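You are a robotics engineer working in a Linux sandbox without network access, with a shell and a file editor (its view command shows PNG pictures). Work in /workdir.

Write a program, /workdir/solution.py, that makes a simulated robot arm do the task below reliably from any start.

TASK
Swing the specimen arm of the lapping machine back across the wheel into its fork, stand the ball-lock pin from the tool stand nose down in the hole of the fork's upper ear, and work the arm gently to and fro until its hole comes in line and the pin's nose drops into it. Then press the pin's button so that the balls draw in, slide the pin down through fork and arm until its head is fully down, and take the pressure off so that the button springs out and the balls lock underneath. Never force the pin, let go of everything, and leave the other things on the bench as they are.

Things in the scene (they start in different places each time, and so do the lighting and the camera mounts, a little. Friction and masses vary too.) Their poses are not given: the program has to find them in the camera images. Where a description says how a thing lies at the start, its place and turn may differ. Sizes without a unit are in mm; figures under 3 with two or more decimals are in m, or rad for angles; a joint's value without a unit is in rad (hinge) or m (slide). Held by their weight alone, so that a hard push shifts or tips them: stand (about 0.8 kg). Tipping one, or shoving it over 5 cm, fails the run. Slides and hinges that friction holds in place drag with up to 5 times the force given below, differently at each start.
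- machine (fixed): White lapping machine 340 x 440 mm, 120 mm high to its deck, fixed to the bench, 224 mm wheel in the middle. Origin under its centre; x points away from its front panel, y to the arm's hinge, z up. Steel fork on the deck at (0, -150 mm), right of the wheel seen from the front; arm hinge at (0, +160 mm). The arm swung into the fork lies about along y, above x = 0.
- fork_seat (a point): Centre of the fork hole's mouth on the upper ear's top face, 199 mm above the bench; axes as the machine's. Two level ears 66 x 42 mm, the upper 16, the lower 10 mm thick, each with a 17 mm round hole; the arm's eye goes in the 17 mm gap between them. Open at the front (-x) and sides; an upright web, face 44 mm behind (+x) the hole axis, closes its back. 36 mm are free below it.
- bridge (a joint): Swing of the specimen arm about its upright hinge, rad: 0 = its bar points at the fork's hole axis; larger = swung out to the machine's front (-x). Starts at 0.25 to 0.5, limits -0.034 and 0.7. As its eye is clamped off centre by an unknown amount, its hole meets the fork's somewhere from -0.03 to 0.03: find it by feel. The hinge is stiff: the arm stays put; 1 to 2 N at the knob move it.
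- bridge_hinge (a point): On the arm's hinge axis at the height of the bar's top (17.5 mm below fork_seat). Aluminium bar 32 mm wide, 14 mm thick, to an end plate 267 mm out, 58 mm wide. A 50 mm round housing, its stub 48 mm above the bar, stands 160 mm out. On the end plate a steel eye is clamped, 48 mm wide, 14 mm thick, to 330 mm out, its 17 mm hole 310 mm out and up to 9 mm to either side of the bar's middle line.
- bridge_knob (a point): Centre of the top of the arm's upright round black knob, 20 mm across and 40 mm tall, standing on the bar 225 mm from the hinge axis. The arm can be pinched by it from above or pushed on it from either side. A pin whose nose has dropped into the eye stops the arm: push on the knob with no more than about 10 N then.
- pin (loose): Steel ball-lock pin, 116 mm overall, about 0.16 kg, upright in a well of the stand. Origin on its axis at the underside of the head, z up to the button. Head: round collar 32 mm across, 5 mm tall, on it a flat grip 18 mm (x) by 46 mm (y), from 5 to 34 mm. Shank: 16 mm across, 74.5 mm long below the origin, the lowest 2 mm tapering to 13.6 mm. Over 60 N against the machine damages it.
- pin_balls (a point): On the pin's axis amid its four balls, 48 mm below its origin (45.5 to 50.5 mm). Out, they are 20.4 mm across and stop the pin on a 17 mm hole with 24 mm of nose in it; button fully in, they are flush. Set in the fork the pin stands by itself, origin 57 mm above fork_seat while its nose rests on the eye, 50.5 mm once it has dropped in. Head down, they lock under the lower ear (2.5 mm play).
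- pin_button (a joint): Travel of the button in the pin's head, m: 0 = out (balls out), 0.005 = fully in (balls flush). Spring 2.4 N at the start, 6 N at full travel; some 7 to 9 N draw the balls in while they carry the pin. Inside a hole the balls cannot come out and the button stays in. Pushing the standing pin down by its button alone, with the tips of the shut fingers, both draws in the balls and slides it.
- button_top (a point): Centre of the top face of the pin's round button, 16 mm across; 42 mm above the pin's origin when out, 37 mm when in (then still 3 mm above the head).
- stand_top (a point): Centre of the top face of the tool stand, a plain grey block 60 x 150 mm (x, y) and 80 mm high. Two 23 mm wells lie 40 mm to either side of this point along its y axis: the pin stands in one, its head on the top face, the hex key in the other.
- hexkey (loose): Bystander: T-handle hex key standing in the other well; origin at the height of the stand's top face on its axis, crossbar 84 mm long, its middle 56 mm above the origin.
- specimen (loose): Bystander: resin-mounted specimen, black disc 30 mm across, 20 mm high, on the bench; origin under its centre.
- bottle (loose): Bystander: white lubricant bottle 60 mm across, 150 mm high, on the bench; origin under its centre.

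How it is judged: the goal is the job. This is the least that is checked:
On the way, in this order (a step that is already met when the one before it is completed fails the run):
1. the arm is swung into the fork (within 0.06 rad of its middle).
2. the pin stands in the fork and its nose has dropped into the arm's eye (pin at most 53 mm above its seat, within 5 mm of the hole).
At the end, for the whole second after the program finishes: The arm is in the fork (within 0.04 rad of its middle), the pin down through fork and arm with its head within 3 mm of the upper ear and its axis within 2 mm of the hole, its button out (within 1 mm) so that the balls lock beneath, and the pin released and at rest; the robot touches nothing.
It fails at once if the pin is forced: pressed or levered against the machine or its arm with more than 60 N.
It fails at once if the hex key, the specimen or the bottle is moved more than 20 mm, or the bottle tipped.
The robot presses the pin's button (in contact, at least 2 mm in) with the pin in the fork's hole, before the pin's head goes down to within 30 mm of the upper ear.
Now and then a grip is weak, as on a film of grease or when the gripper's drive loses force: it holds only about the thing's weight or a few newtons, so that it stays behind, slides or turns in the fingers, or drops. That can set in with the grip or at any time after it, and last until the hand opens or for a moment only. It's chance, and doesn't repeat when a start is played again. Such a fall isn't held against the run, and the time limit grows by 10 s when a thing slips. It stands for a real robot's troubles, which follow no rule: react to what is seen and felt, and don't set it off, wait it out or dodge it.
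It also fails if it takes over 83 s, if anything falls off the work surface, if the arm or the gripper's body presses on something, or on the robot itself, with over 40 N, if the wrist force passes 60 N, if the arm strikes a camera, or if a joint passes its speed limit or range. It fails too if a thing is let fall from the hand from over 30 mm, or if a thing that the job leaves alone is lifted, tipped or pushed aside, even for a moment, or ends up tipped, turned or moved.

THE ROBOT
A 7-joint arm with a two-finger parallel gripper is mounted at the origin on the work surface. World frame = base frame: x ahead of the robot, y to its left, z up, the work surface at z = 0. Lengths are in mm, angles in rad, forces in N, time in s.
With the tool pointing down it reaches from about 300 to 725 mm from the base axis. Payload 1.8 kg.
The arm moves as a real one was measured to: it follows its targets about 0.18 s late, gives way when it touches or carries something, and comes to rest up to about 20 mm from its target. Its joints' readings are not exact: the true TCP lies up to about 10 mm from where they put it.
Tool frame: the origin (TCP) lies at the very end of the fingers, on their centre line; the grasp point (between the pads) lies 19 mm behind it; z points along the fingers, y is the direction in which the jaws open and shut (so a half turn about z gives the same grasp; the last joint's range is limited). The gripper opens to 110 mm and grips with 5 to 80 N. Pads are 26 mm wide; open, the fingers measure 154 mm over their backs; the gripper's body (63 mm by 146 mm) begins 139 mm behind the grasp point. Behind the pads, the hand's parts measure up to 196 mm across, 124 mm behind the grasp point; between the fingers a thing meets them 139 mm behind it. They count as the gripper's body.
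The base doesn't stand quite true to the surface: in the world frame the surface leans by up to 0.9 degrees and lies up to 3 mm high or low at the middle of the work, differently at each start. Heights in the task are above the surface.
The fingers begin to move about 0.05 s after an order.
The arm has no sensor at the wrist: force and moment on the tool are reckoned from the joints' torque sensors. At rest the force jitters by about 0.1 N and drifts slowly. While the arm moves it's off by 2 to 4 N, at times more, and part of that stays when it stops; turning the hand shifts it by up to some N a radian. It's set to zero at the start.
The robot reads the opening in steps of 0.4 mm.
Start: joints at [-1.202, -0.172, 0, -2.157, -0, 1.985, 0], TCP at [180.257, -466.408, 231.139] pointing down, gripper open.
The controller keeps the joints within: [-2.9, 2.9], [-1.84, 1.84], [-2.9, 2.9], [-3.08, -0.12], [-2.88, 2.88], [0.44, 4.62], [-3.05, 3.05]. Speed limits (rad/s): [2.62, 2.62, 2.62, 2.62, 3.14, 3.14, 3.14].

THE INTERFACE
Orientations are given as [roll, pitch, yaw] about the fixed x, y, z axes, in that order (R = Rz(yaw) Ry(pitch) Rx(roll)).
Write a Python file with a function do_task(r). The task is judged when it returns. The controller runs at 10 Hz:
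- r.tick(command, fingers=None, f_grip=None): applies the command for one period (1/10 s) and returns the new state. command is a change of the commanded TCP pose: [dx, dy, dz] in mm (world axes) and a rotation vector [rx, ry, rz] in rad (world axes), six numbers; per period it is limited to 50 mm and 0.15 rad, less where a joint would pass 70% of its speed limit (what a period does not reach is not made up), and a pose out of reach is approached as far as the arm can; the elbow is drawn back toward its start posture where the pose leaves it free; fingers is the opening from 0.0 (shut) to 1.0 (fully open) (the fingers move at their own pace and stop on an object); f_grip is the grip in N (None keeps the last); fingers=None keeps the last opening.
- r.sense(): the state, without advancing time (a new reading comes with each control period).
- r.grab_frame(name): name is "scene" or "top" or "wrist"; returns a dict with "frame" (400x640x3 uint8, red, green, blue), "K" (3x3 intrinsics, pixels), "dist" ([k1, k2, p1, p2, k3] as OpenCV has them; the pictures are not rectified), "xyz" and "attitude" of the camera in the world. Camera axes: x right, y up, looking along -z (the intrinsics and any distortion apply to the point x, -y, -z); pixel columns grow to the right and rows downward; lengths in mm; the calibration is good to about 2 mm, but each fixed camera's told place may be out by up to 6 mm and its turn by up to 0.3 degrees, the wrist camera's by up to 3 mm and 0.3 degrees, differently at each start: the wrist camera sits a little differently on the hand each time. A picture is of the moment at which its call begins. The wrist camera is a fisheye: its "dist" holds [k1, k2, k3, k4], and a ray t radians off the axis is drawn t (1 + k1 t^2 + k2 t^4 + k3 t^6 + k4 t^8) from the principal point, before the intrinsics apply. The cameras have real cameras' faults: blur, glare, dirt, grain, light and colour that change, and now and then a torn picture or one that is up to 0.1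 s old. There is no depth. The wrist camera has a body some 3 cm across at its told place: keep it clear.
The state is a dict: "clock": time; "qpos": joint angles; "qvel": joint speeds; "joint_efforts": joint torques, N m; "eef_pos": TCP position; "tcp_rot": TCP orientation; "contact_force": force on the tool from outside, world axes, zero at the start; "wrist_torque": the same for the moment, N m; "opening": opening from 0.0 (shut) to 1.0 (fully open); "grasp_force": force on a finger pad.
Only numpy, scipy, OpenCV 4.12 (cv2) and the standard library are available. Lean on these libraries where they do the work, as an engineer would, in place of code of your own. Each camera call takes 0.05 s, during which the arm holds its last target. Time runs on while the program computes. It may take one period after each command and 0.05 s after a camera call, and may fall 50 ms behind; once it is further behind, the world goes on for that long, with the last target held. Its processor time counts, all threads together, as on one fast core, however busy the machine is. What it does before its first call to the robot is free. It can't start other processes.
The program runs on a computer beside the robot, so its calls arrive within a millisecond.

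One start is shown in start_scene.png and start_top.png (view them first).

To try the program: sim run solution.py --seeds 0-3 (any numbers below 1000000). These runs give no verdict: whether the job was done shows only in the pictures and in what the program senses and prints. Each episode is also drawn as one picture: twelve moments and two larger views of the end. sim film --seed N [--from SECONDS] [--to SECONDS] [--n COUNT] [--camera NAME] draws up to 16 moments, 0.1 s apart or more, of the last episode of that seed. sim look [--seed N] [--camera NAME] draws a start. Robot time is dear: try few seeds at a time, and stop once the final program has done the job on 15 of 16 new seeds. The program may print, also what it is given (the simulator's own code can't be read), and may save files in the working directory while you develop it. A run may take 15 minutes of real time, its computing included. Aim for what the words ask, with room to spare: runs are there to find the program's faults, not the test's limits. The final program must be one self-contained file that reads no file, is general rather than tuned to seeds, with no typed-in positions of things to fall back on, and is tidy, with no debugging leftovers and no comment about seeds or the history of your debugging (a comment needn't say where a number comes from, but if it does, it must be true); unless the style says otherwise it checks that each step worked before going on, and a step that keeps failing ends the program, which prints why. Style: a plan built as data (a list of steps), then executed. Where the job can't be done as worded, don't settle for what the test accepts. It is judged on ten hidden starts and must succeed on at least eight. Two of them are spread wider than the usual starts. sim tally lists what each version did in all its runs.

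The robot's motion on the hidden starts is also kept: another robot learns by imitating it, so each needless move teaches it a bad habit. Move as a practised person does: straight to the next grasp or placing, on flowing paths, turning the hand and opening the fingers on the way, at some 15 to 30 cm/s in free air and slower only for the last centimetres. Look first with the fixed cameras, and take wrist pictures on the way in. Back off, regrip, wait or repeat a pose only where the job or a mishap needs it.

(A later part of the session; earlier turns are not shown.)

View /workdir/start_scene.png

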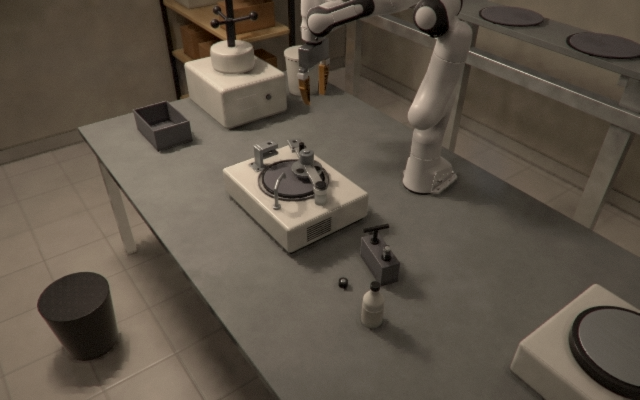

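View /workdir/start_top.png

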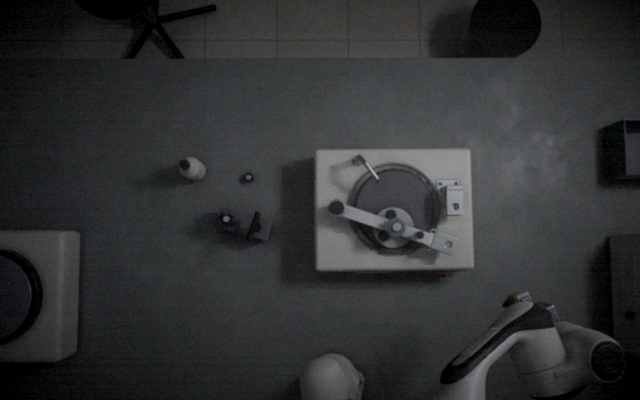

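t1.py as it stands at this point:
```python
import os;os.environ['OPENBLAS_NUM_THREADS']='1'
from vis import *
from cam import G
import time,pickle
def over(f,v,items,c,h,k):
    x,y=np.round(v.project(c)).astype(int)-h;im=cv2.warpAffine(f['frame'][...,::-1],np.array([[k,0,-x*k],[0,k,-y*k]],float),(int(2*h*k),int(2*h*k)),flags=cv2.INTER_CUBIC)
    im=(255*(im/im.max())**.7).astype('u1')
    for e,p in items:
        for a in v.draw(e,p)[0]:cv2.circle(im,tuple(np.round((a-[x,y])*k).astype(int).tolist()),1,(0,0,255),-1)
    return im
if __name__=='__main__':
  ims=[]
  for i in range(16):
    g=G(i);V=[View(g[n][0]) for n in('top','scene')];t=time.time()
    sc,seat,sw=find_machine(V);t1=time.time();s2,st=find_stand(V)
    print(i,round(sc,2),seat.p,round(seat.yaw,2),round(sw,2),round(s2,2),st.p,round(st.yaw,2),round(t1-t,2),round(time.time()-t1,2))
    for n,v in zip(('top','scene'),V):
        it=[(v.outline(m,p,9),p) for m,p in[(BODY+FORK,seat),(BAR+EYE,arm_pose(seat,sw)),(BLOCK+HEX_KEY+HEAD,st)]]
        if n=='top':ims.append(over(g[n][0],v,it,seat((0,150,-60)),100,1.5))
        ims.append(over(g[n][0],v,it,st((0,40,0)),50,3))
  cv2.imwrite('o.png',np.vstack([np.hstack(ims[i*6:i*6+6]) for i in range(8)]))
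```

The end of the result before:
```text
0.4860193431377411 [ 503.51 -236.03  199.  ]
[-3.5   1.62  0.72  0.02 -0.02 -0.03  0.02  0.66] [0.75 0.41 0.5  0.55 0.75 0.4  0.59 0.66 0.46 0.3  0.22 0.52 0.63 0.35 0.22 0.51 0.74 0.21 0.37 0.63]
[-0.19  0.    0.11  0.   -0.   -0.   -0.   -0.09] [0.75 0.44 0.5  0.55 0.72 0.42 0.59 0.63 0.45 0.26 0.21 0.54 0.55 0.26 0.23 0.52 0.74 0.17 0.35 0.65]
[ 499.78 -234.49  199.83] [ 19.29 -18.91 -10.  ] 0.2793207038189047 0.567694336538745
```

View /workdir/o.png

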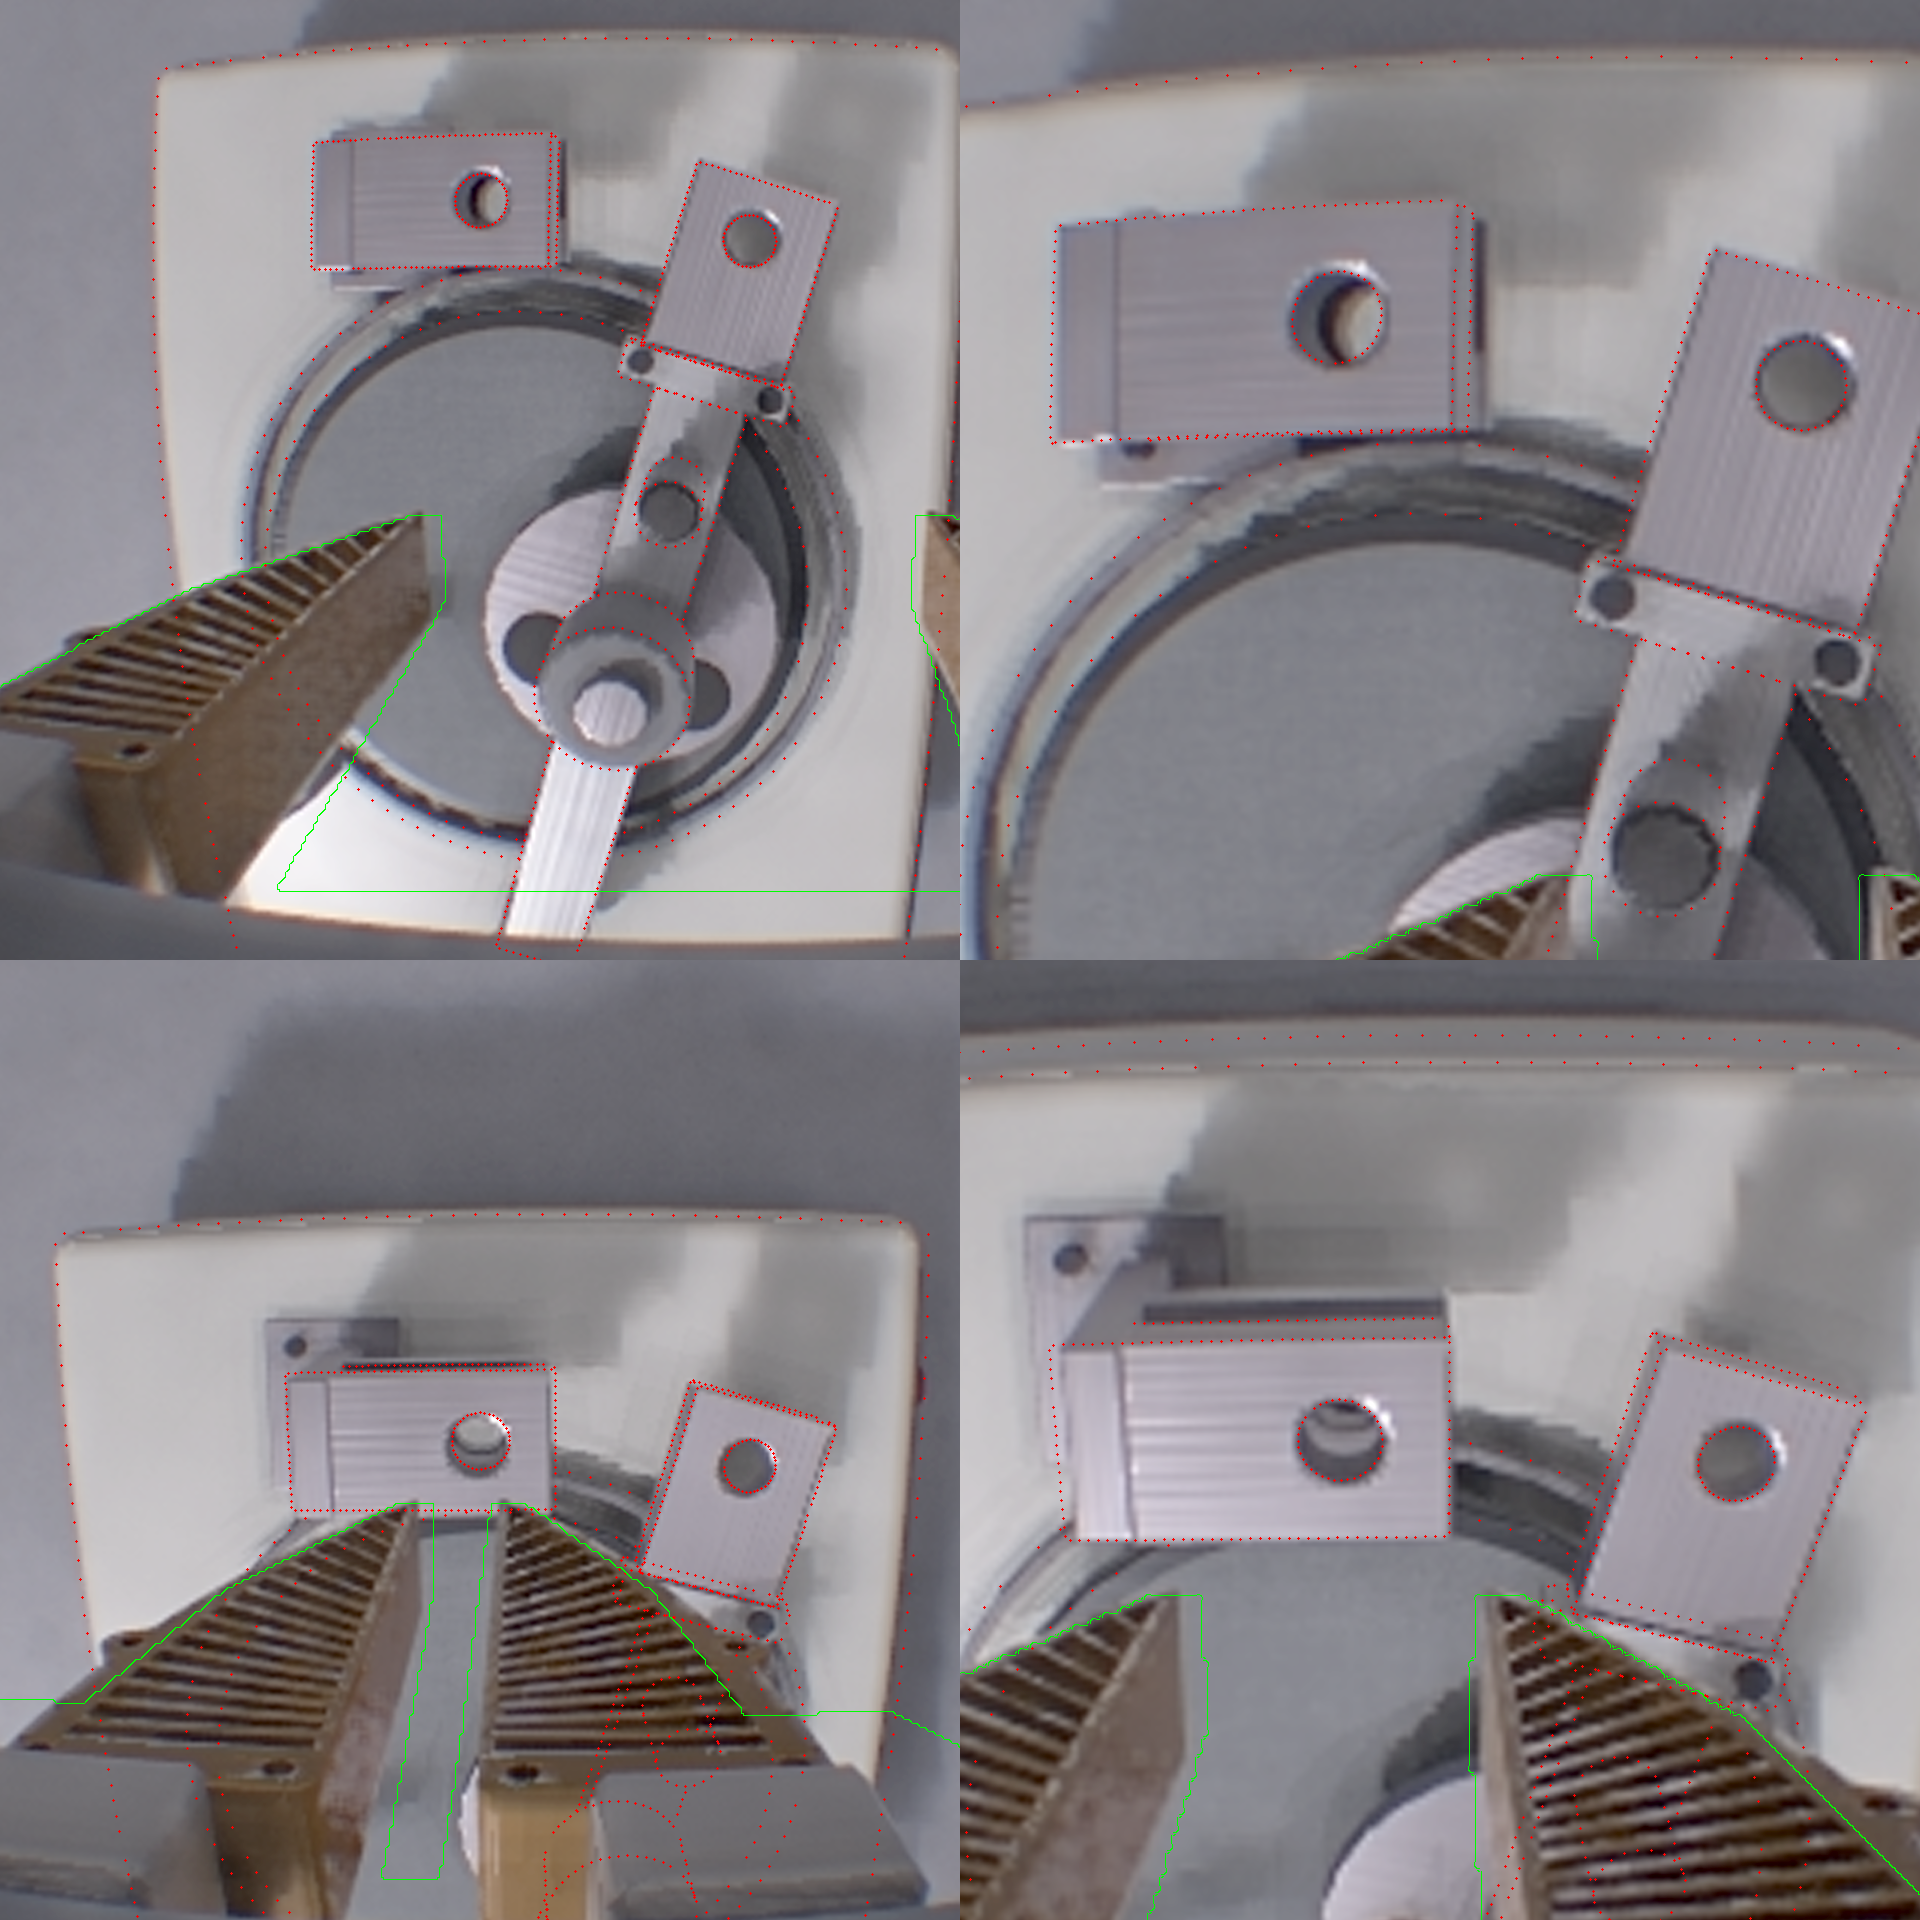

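```bash
cd /workdir; cat > t3.py <<'E'
from t1 import *
L,F=pickle.load(open('d/ex.pkl','rb'))
V=[wrist_view(f,s) for f,s,n in F][:5]
FORK=[Box((-22,-21,-16),(56,21,0)),Box((-22,-21,-43),(44,21,-33)),Box((44,-21.4,-79),(56.4,21.4,-4),drawn=False)]
EYE=[EYE[0]]
seats=[Pose(np.array([499.8,-234.5,199.8]),turn([.01,-.01,-.01]))]*5;sw,off=.279,.57
ex=[([Box((-169,-69,-187),(169,369,-82),dark=-1)],(0,150,0),8,0),([Ring((0,150,-74),130,dark=1)],(0,150,0),6,0),([Ring((0,150,-65),107,dark=-1)],(0,150,0),6,0),([Ring((0,0,0),9.3)],(0,0,0),1,0),([Ring((0,-310,0),9.3)],(0,-310,0),1,2),([Ring((0,-160,48),11,dark=-1)],(0,-160,0),2,1),([Ring((0,-225,40),9.6)],(0,-225,0),2,1),([Ring((22,-261,0),4,dark=1)],(22,-261,0),1,1),([Ring((-22,-261,0),4,dark=1)],(-22,-261,0),1,1)]
D=np.zeros((len(ex),5))
for it in range(4):
    def place(x):
        P=[]
        for i in range(5):
            s=seats[i].nudged(x[6*i:6*i+6]);a=arm_pose(s,sw+x[30]);b=[s,a,a@level((off+x[31])*X)];P+=b
            for (m,c,st,k),d in zip(ex,D+x[32:].reshape(-1,5)):
                S=np.diag([1+d[0],1+d[0]+d[4],1]);P.append(b[k]@Pose(np.array(c)-S@c+d[1:4],S))
        return P
    P=place(np.zeros(32+D.size));o=[];n=3+len(ex)
    for i,v in enumerate(V):
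        s,a,e=P[n*i:n*i+3]
        o+=[(v,v.outline(FORK,s,2),4),(v,v.outline(BAR,a,3),1),(v,v.outline(EYE,e,2),4)]+[(v,v.outline(m,P[n*i+3+j]._replace(R=P[n*i+k].R,p=P[n*i+k].p),st,[(FORK,s),(BAR,a),(EYE,e)]),3) for j,(m,c,st,k) in enumerate(ex)]
    sp=np.array([[.01,.01,.01,3,.005],[.03,.01,.01,5,1e-5],[.03,.01,.01,5,1e-5]]+[[.1,1,1,.01,1e-5]]*4+[[.1,1,1,3,1e-5]]*2)
    x,sup=fit(o,place,np.r_[[3,3,.7,.005,.005,.02]*5,.03,5,sp.ravel()],(3,2,2))
    seats=[seats[i].nudged(x[6*i:6*i+6]) for i in range(5)];sw+=x[30];off+=x[31];D+=x[32:].reshape(-1,5)
np.set_printoptions(precision=3)
print(np.array(sup).reshape(5,-1));print(D,sw,off)
for s in seats:print(s.p,rotvec(s.R)*1000)
P=place(0*x);ims=[]
for i,k,c,h in[(0,4,(0,90,0),120),(1,6,(-20,30,0),80)]:
    ims.append(over(F[i][0],V[i],[(o[n*i+j][1],P[n*i+j]) for j in range(n)],seats[i](c),h,k))
cv2.imwrite('o.png',np.hstack(ims))
E
python3 t3.py
```

View /workdir/o.png

```text
[[0.731 0.663 0.649 0.913 0.637 0.921 0.93  0.982 1.    0.897 1.    1.   ]
 [0.777 0.631 0.64  0.893 0.623 0.922 0.929 0.895 1.    0.931 1.    1.   ]
 [0.718 0.246 0.675 0.898 0.333 0.25  0.877 1.    0.    0.    0.    1.   ]
 [0.776 0.176 0.621 0.931 0.318 0.    0.81  0.964 0.    0.    0.    1.   ]
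 [0.796 0.394 0.673 0.65  0.421 0.704 0.946 1.    0.    0.    0.083 1.   ]]
[[  0.006   0.003  -0.     -8.748   0.002]
 [  0.026  -0.003   0.001 -13.875   0.   ]
 [ -0.027  -0.     -0.001  -4.008  -0.   ]
 [ -0.028   0.161   0.37   -0.     -0.   ]
 [  0.006   0.711   0.176  -0.003   0.   ]
 [ -0.008   0.338  -0.629  -0.      0.   ]
 [ -0.022   0.217  -0.904  -0.     -0.   ]
 [  0.052   0.118   0.134  -1.252  -0.   ]
 [  0.142   0.001  -0.098   1.028  -0.   ]] 0.2746135747278563 -1.203835962453394
[ 499.017 -234.673  203.414] [ -4.256 -30.621  -5.358]
[ 498.922 -234.118  203.285] [ -2.851 -30.589  -5.684]
[ 500.834 -233.034  201.747] [  0.136 -28.436  -5.141]
[ 500.729 -232.63   201.874] [ -1.751 -28.607  -4.185]
[ 499.422 -234.297  200.249] [  2.524 -20.612  -7.322]
```

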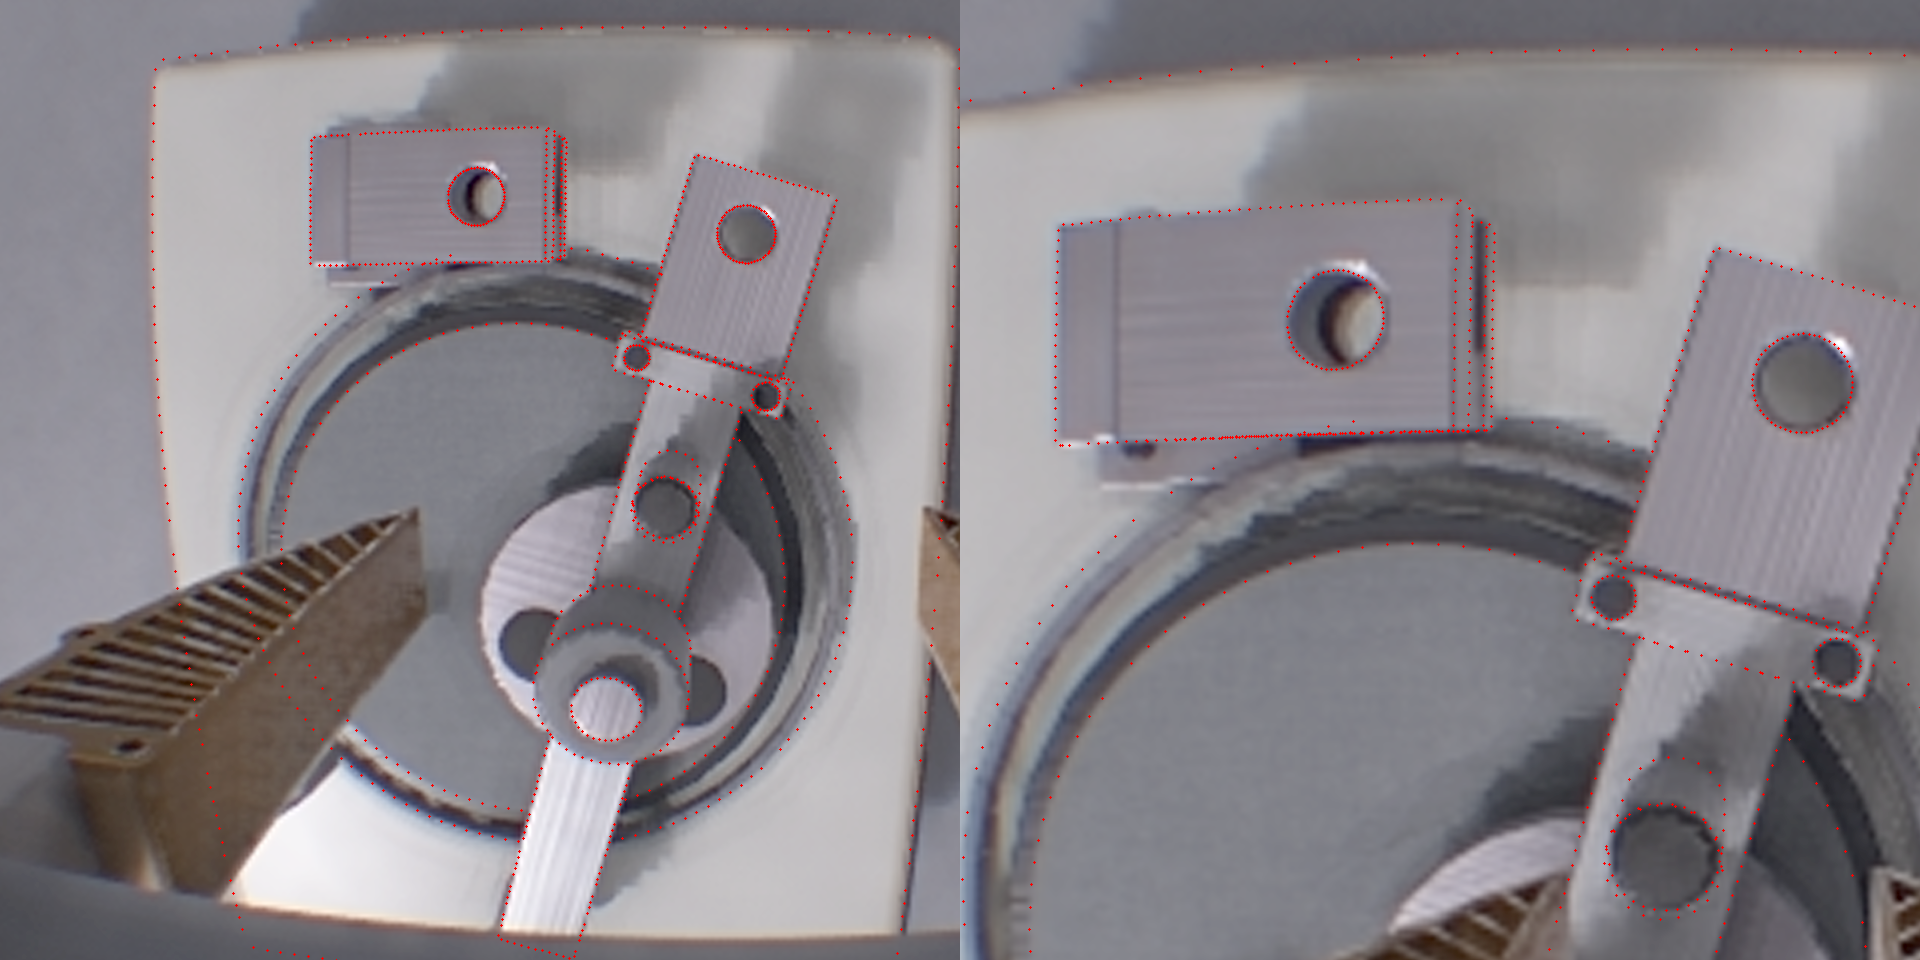

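```bash
cd /workdir; cat > t4.py <<'E'
from t1 import *
L,F=pickle.load(open('d/ex.pkl','rb'))
S=[(G(i)['wrist'][0],G(i)['s'],i) for i in range(16)]+[(F[j][0],F[j][1],3) for j in (5,)]
V=[]
for f,s,i in S:
    v=View(f);v.pose=tool_pose(F[3][1]).inverse()@View(F[3][0]).pose;V.append(v)
zs=np.array([0,-30,-60,-85,-110.]);xs=np.array([8,10,12,13,13.]);ts=np.array([2,10,16,20,24.])
C=np.zeros((16,6))
def mk(xs,ts,o):
    E=[]
    for sd in(-1,1):
        for t in(0*ts,ts):
            P=np.c_[xs,sd*(o+t),zs]
            for a,b in zip(P,P[1:]):
                E.append(np.hstack([a+np.outer((np.arange(8)+.5)/8,b-a),np.tile(np.r_[unit(b-a),0,0,0],(8,1))]))
    return np.vstack(E)
for k in range(16):
    sc,p=V[k].match(mk(xs,ts,55),level([0,0,0]),8);C[k,:3]=p.p;print(round(sc,2),end=' ')
for reach in (6,5,4,3,3,2,2,2):
    A=[];B=[];W=[]
    for v,(f,s,i) in zip(V,S):
        o=55*s['opening'];I=level([0,0,0])
        pr=lambda x:v.project(I.nudged(C[i]+x[:6])(mk(xs+x[6:11],ts+x[11:],o)[:,:3]))
        at,n,sg=v.draw(mk(xs,ts,o),I.nudged(C[i]));off,cl=v.nearest_edges(at,n,sg,reach)
        J=np.array([((pr(d)-at)*n).sum(1)/1e-4 for d in np.eye(16)*1e-4]).T
        a=np.zeros((len(J),106));a[:,6*i:6*i+6]=J[:,:6];a[:,96:]=J[:,6:];A.append(a);B.append(off);W.append(cl)
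    A,B,W=np.vstack(A),np.hstack(B),np.hstack(W);pri=1/np.r_[[1.7,1.7,1.7,.003,.003,.003]*16,[5]*10]**2;d=np.zeros(106)
    for j in range(4):
        w=W/(1+((B-A@d)/(.3*reach))**2);d=np.linalg.solve(A.T*w@A+np.diag(pri),A.T@(w*B)-pri*np.r_[C.ravel(),np.zeros(10)])
    C+=d[:96].reshape(16,6);xs+=d[96:101];ts+=d[101:]
print(xs,ts,np.median(abs(B)));print(C*[1,1,1,1e3,1e3,1e3])
ims=[over(S[k][0],V[k],[(mk(xs,ts,55*S[k][1]['opening']),I.nudged(C[S[k][2]]))],np.array([0,0,-60.]),190,4)[540:1000] for k in(0,5,16)]
cv2.imwrite('o.png',np.vstack(ims))
E
python3 t4.py
```

View /workdir/o.png

```text
0.25 0.22 0.33 0.36 0.38 0.3 0.24 0.31 0.26 0.27 0.25 0.28 0.35 0.31 0.35 0.31 [13.11 13.2  13.2  13.4  13.37] [-4.35 11.02 24.46 30.58 24.79] 0.35617534362313286
[[-0.44  0.86 -1.88  0.53 -0.76 -0.93]
 [ 0.01 -1.85 -1.39 -0.1  -1.35 -1.1 ]
 [-1.77 -1.49  2.02 -1.37  1.23  0.47]
 [ 0.19 -1.68  1.   -0.68  0.7  -0.25]
 [-1.63 -0.61 -0.24 -0.59 -0.1   0.06]
 [ 2.22 -1.54  2.35 -0.91  0.92  1.11]
 [ 0.85  0.84 -1.78  0.31 -0.88 -1.28]
 [ 0.07 -0.05  0.65 -0.05 -0.53 -1.85]
 [ 0.39 -0.96 -1.31 -0.79 -1.11  1.4 ]
 [ 1.31  1.16 -1.31  0.22  0.59  1.44]
 [-0.19 -1.74 -0.35  0.16 -0.38 -0.8 ]
 [-0.77  1.09 -0.14 -0.23  0.03 -0.42]
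 [ 0.12 -0.87  1.6   0.21  0.57  1.18]
 [ 0.02 -0.51  1.89 -0.73  1.1  -0.33]
 [-0.71  1.04  1.91  0.28  0.93 -1.35]
 [ 0.35 -2.24  0.53 -0.47 -1.1  -1.26]]
```

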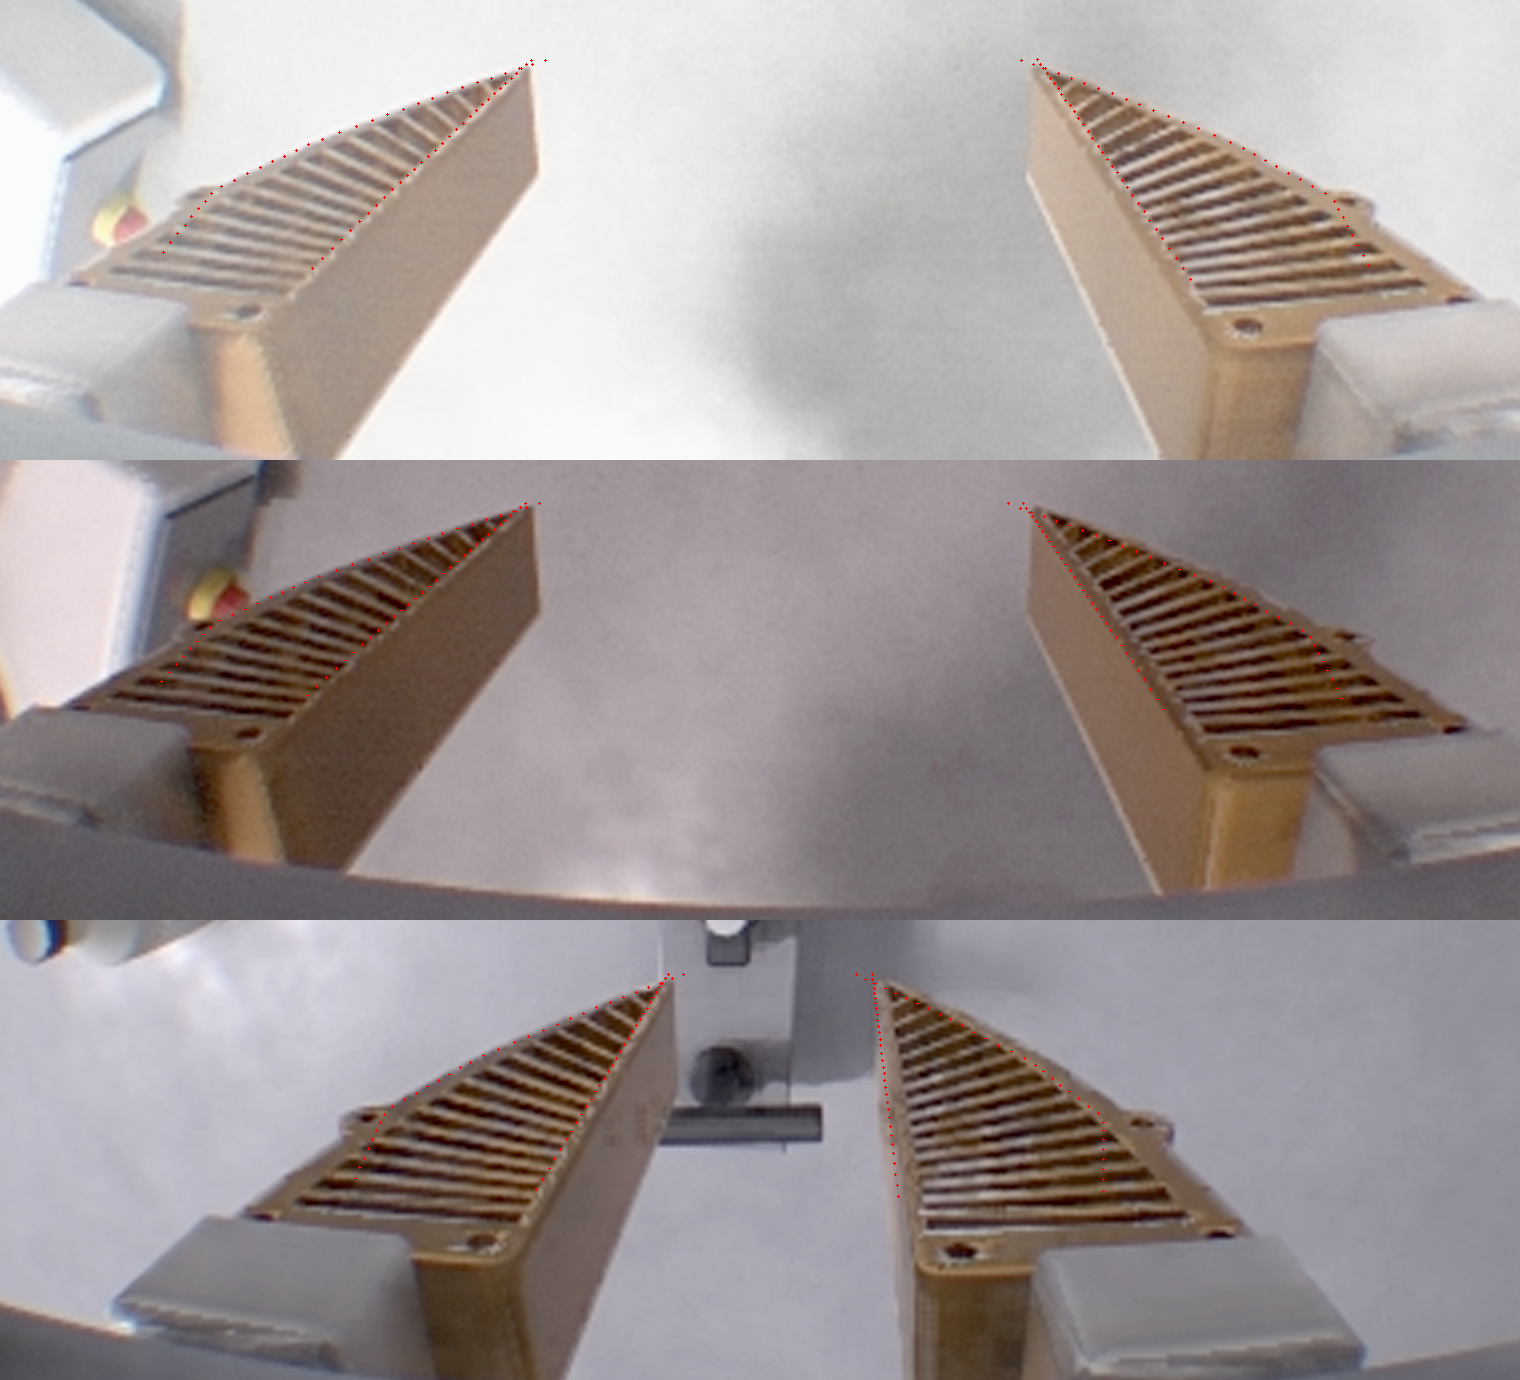

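```bash
cd /workdir; python3 - <<'E'
s=open('t4.py').read()
s=s.replace("zs=np.array([0,-30,-60,-85,-110.]);xs=np.array([8,10,12,13,13.]);ts=np.array([2,10,16,20,24.])","xs=np.array([11,13,13,0,0.]);ts=np.array([2,16,28,0,0.])")
s=s.replace("""        for t in(0*ts,ts):
            P=np.c_[xs,sd*(o+t),zs]""","""        if 1:
            P=np.c_[np.r_[-xs[2::-1],xs[:3]],sd*(o+np.r_[[0]*3,ts[:3]]),[-80,-40,0,0,-40,-80]]
            P=np.insert(P,3,[xs[0],sd*o,0],0)""").replace("                E.append(","                if a[0]!=b[0] or a[2]!=b[2]:E.append(").replace("(6,5,4,3,3,2,2,2)","(4,3,3,2,2,2)")
open('t4.py','w').write(s)
E
python3 t4.py
```

View /workdir/o.png

```text
0.85 0.92 0.89 0.79 0.93 0.84 0.85 0.84 0.9 0.81 0.96 0.95 0.8 0.91 0.66 0.62 [12.12 12.11 12.14  0.    0.  ] [ 1.38 22.26 36.14  0.    0.  ] 0.25672197234234884
[[-1.52  0.61 -2.3   1.7   0.19 -1.04]
 [-1.03 -2.56 -1.62 -0.59  0.39 -0.79]
 [-1.86  0.49 -0.98  0.01  0.63  1.93]
 [ 0.23 -0.3  -2.63  1.56 -0.41 -0.73]
 [ 0.88 -0.66  0.99 -0.57  0.03 -2.29]
 [ 2.31  0.51 -0.19  0.9  -0.09  1.76]
 [-0.09  0.25 -2.7  -0.27  0.26 -0.75]
 [-0.28 -0.84 -1.5   1.02 -0.7  -1.98]
 [-0.82 -1.39 -1.2  -1.83  0.22  1.64]
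 [ 0.14  1.12 -1.55  1.25  0.53  1.11]
 [-1.41 -2.35 -0.11  0.75  0.48 -0.77]
 [-2.02  0.39  0.33 -2.11  0.58 -0.21]
 [ 0.61 -0.88 -2.69 -0.46 -1.45  1.4 ]
 [ 0.14  1.56 -2.09  0.62  0.64  1.52]
 [-1.56 -0.02 -0.69  1.35  0.17 -1.36]
 [-0.25 -3.51 -1.55  0.16 -1.05 -1.62]]
```

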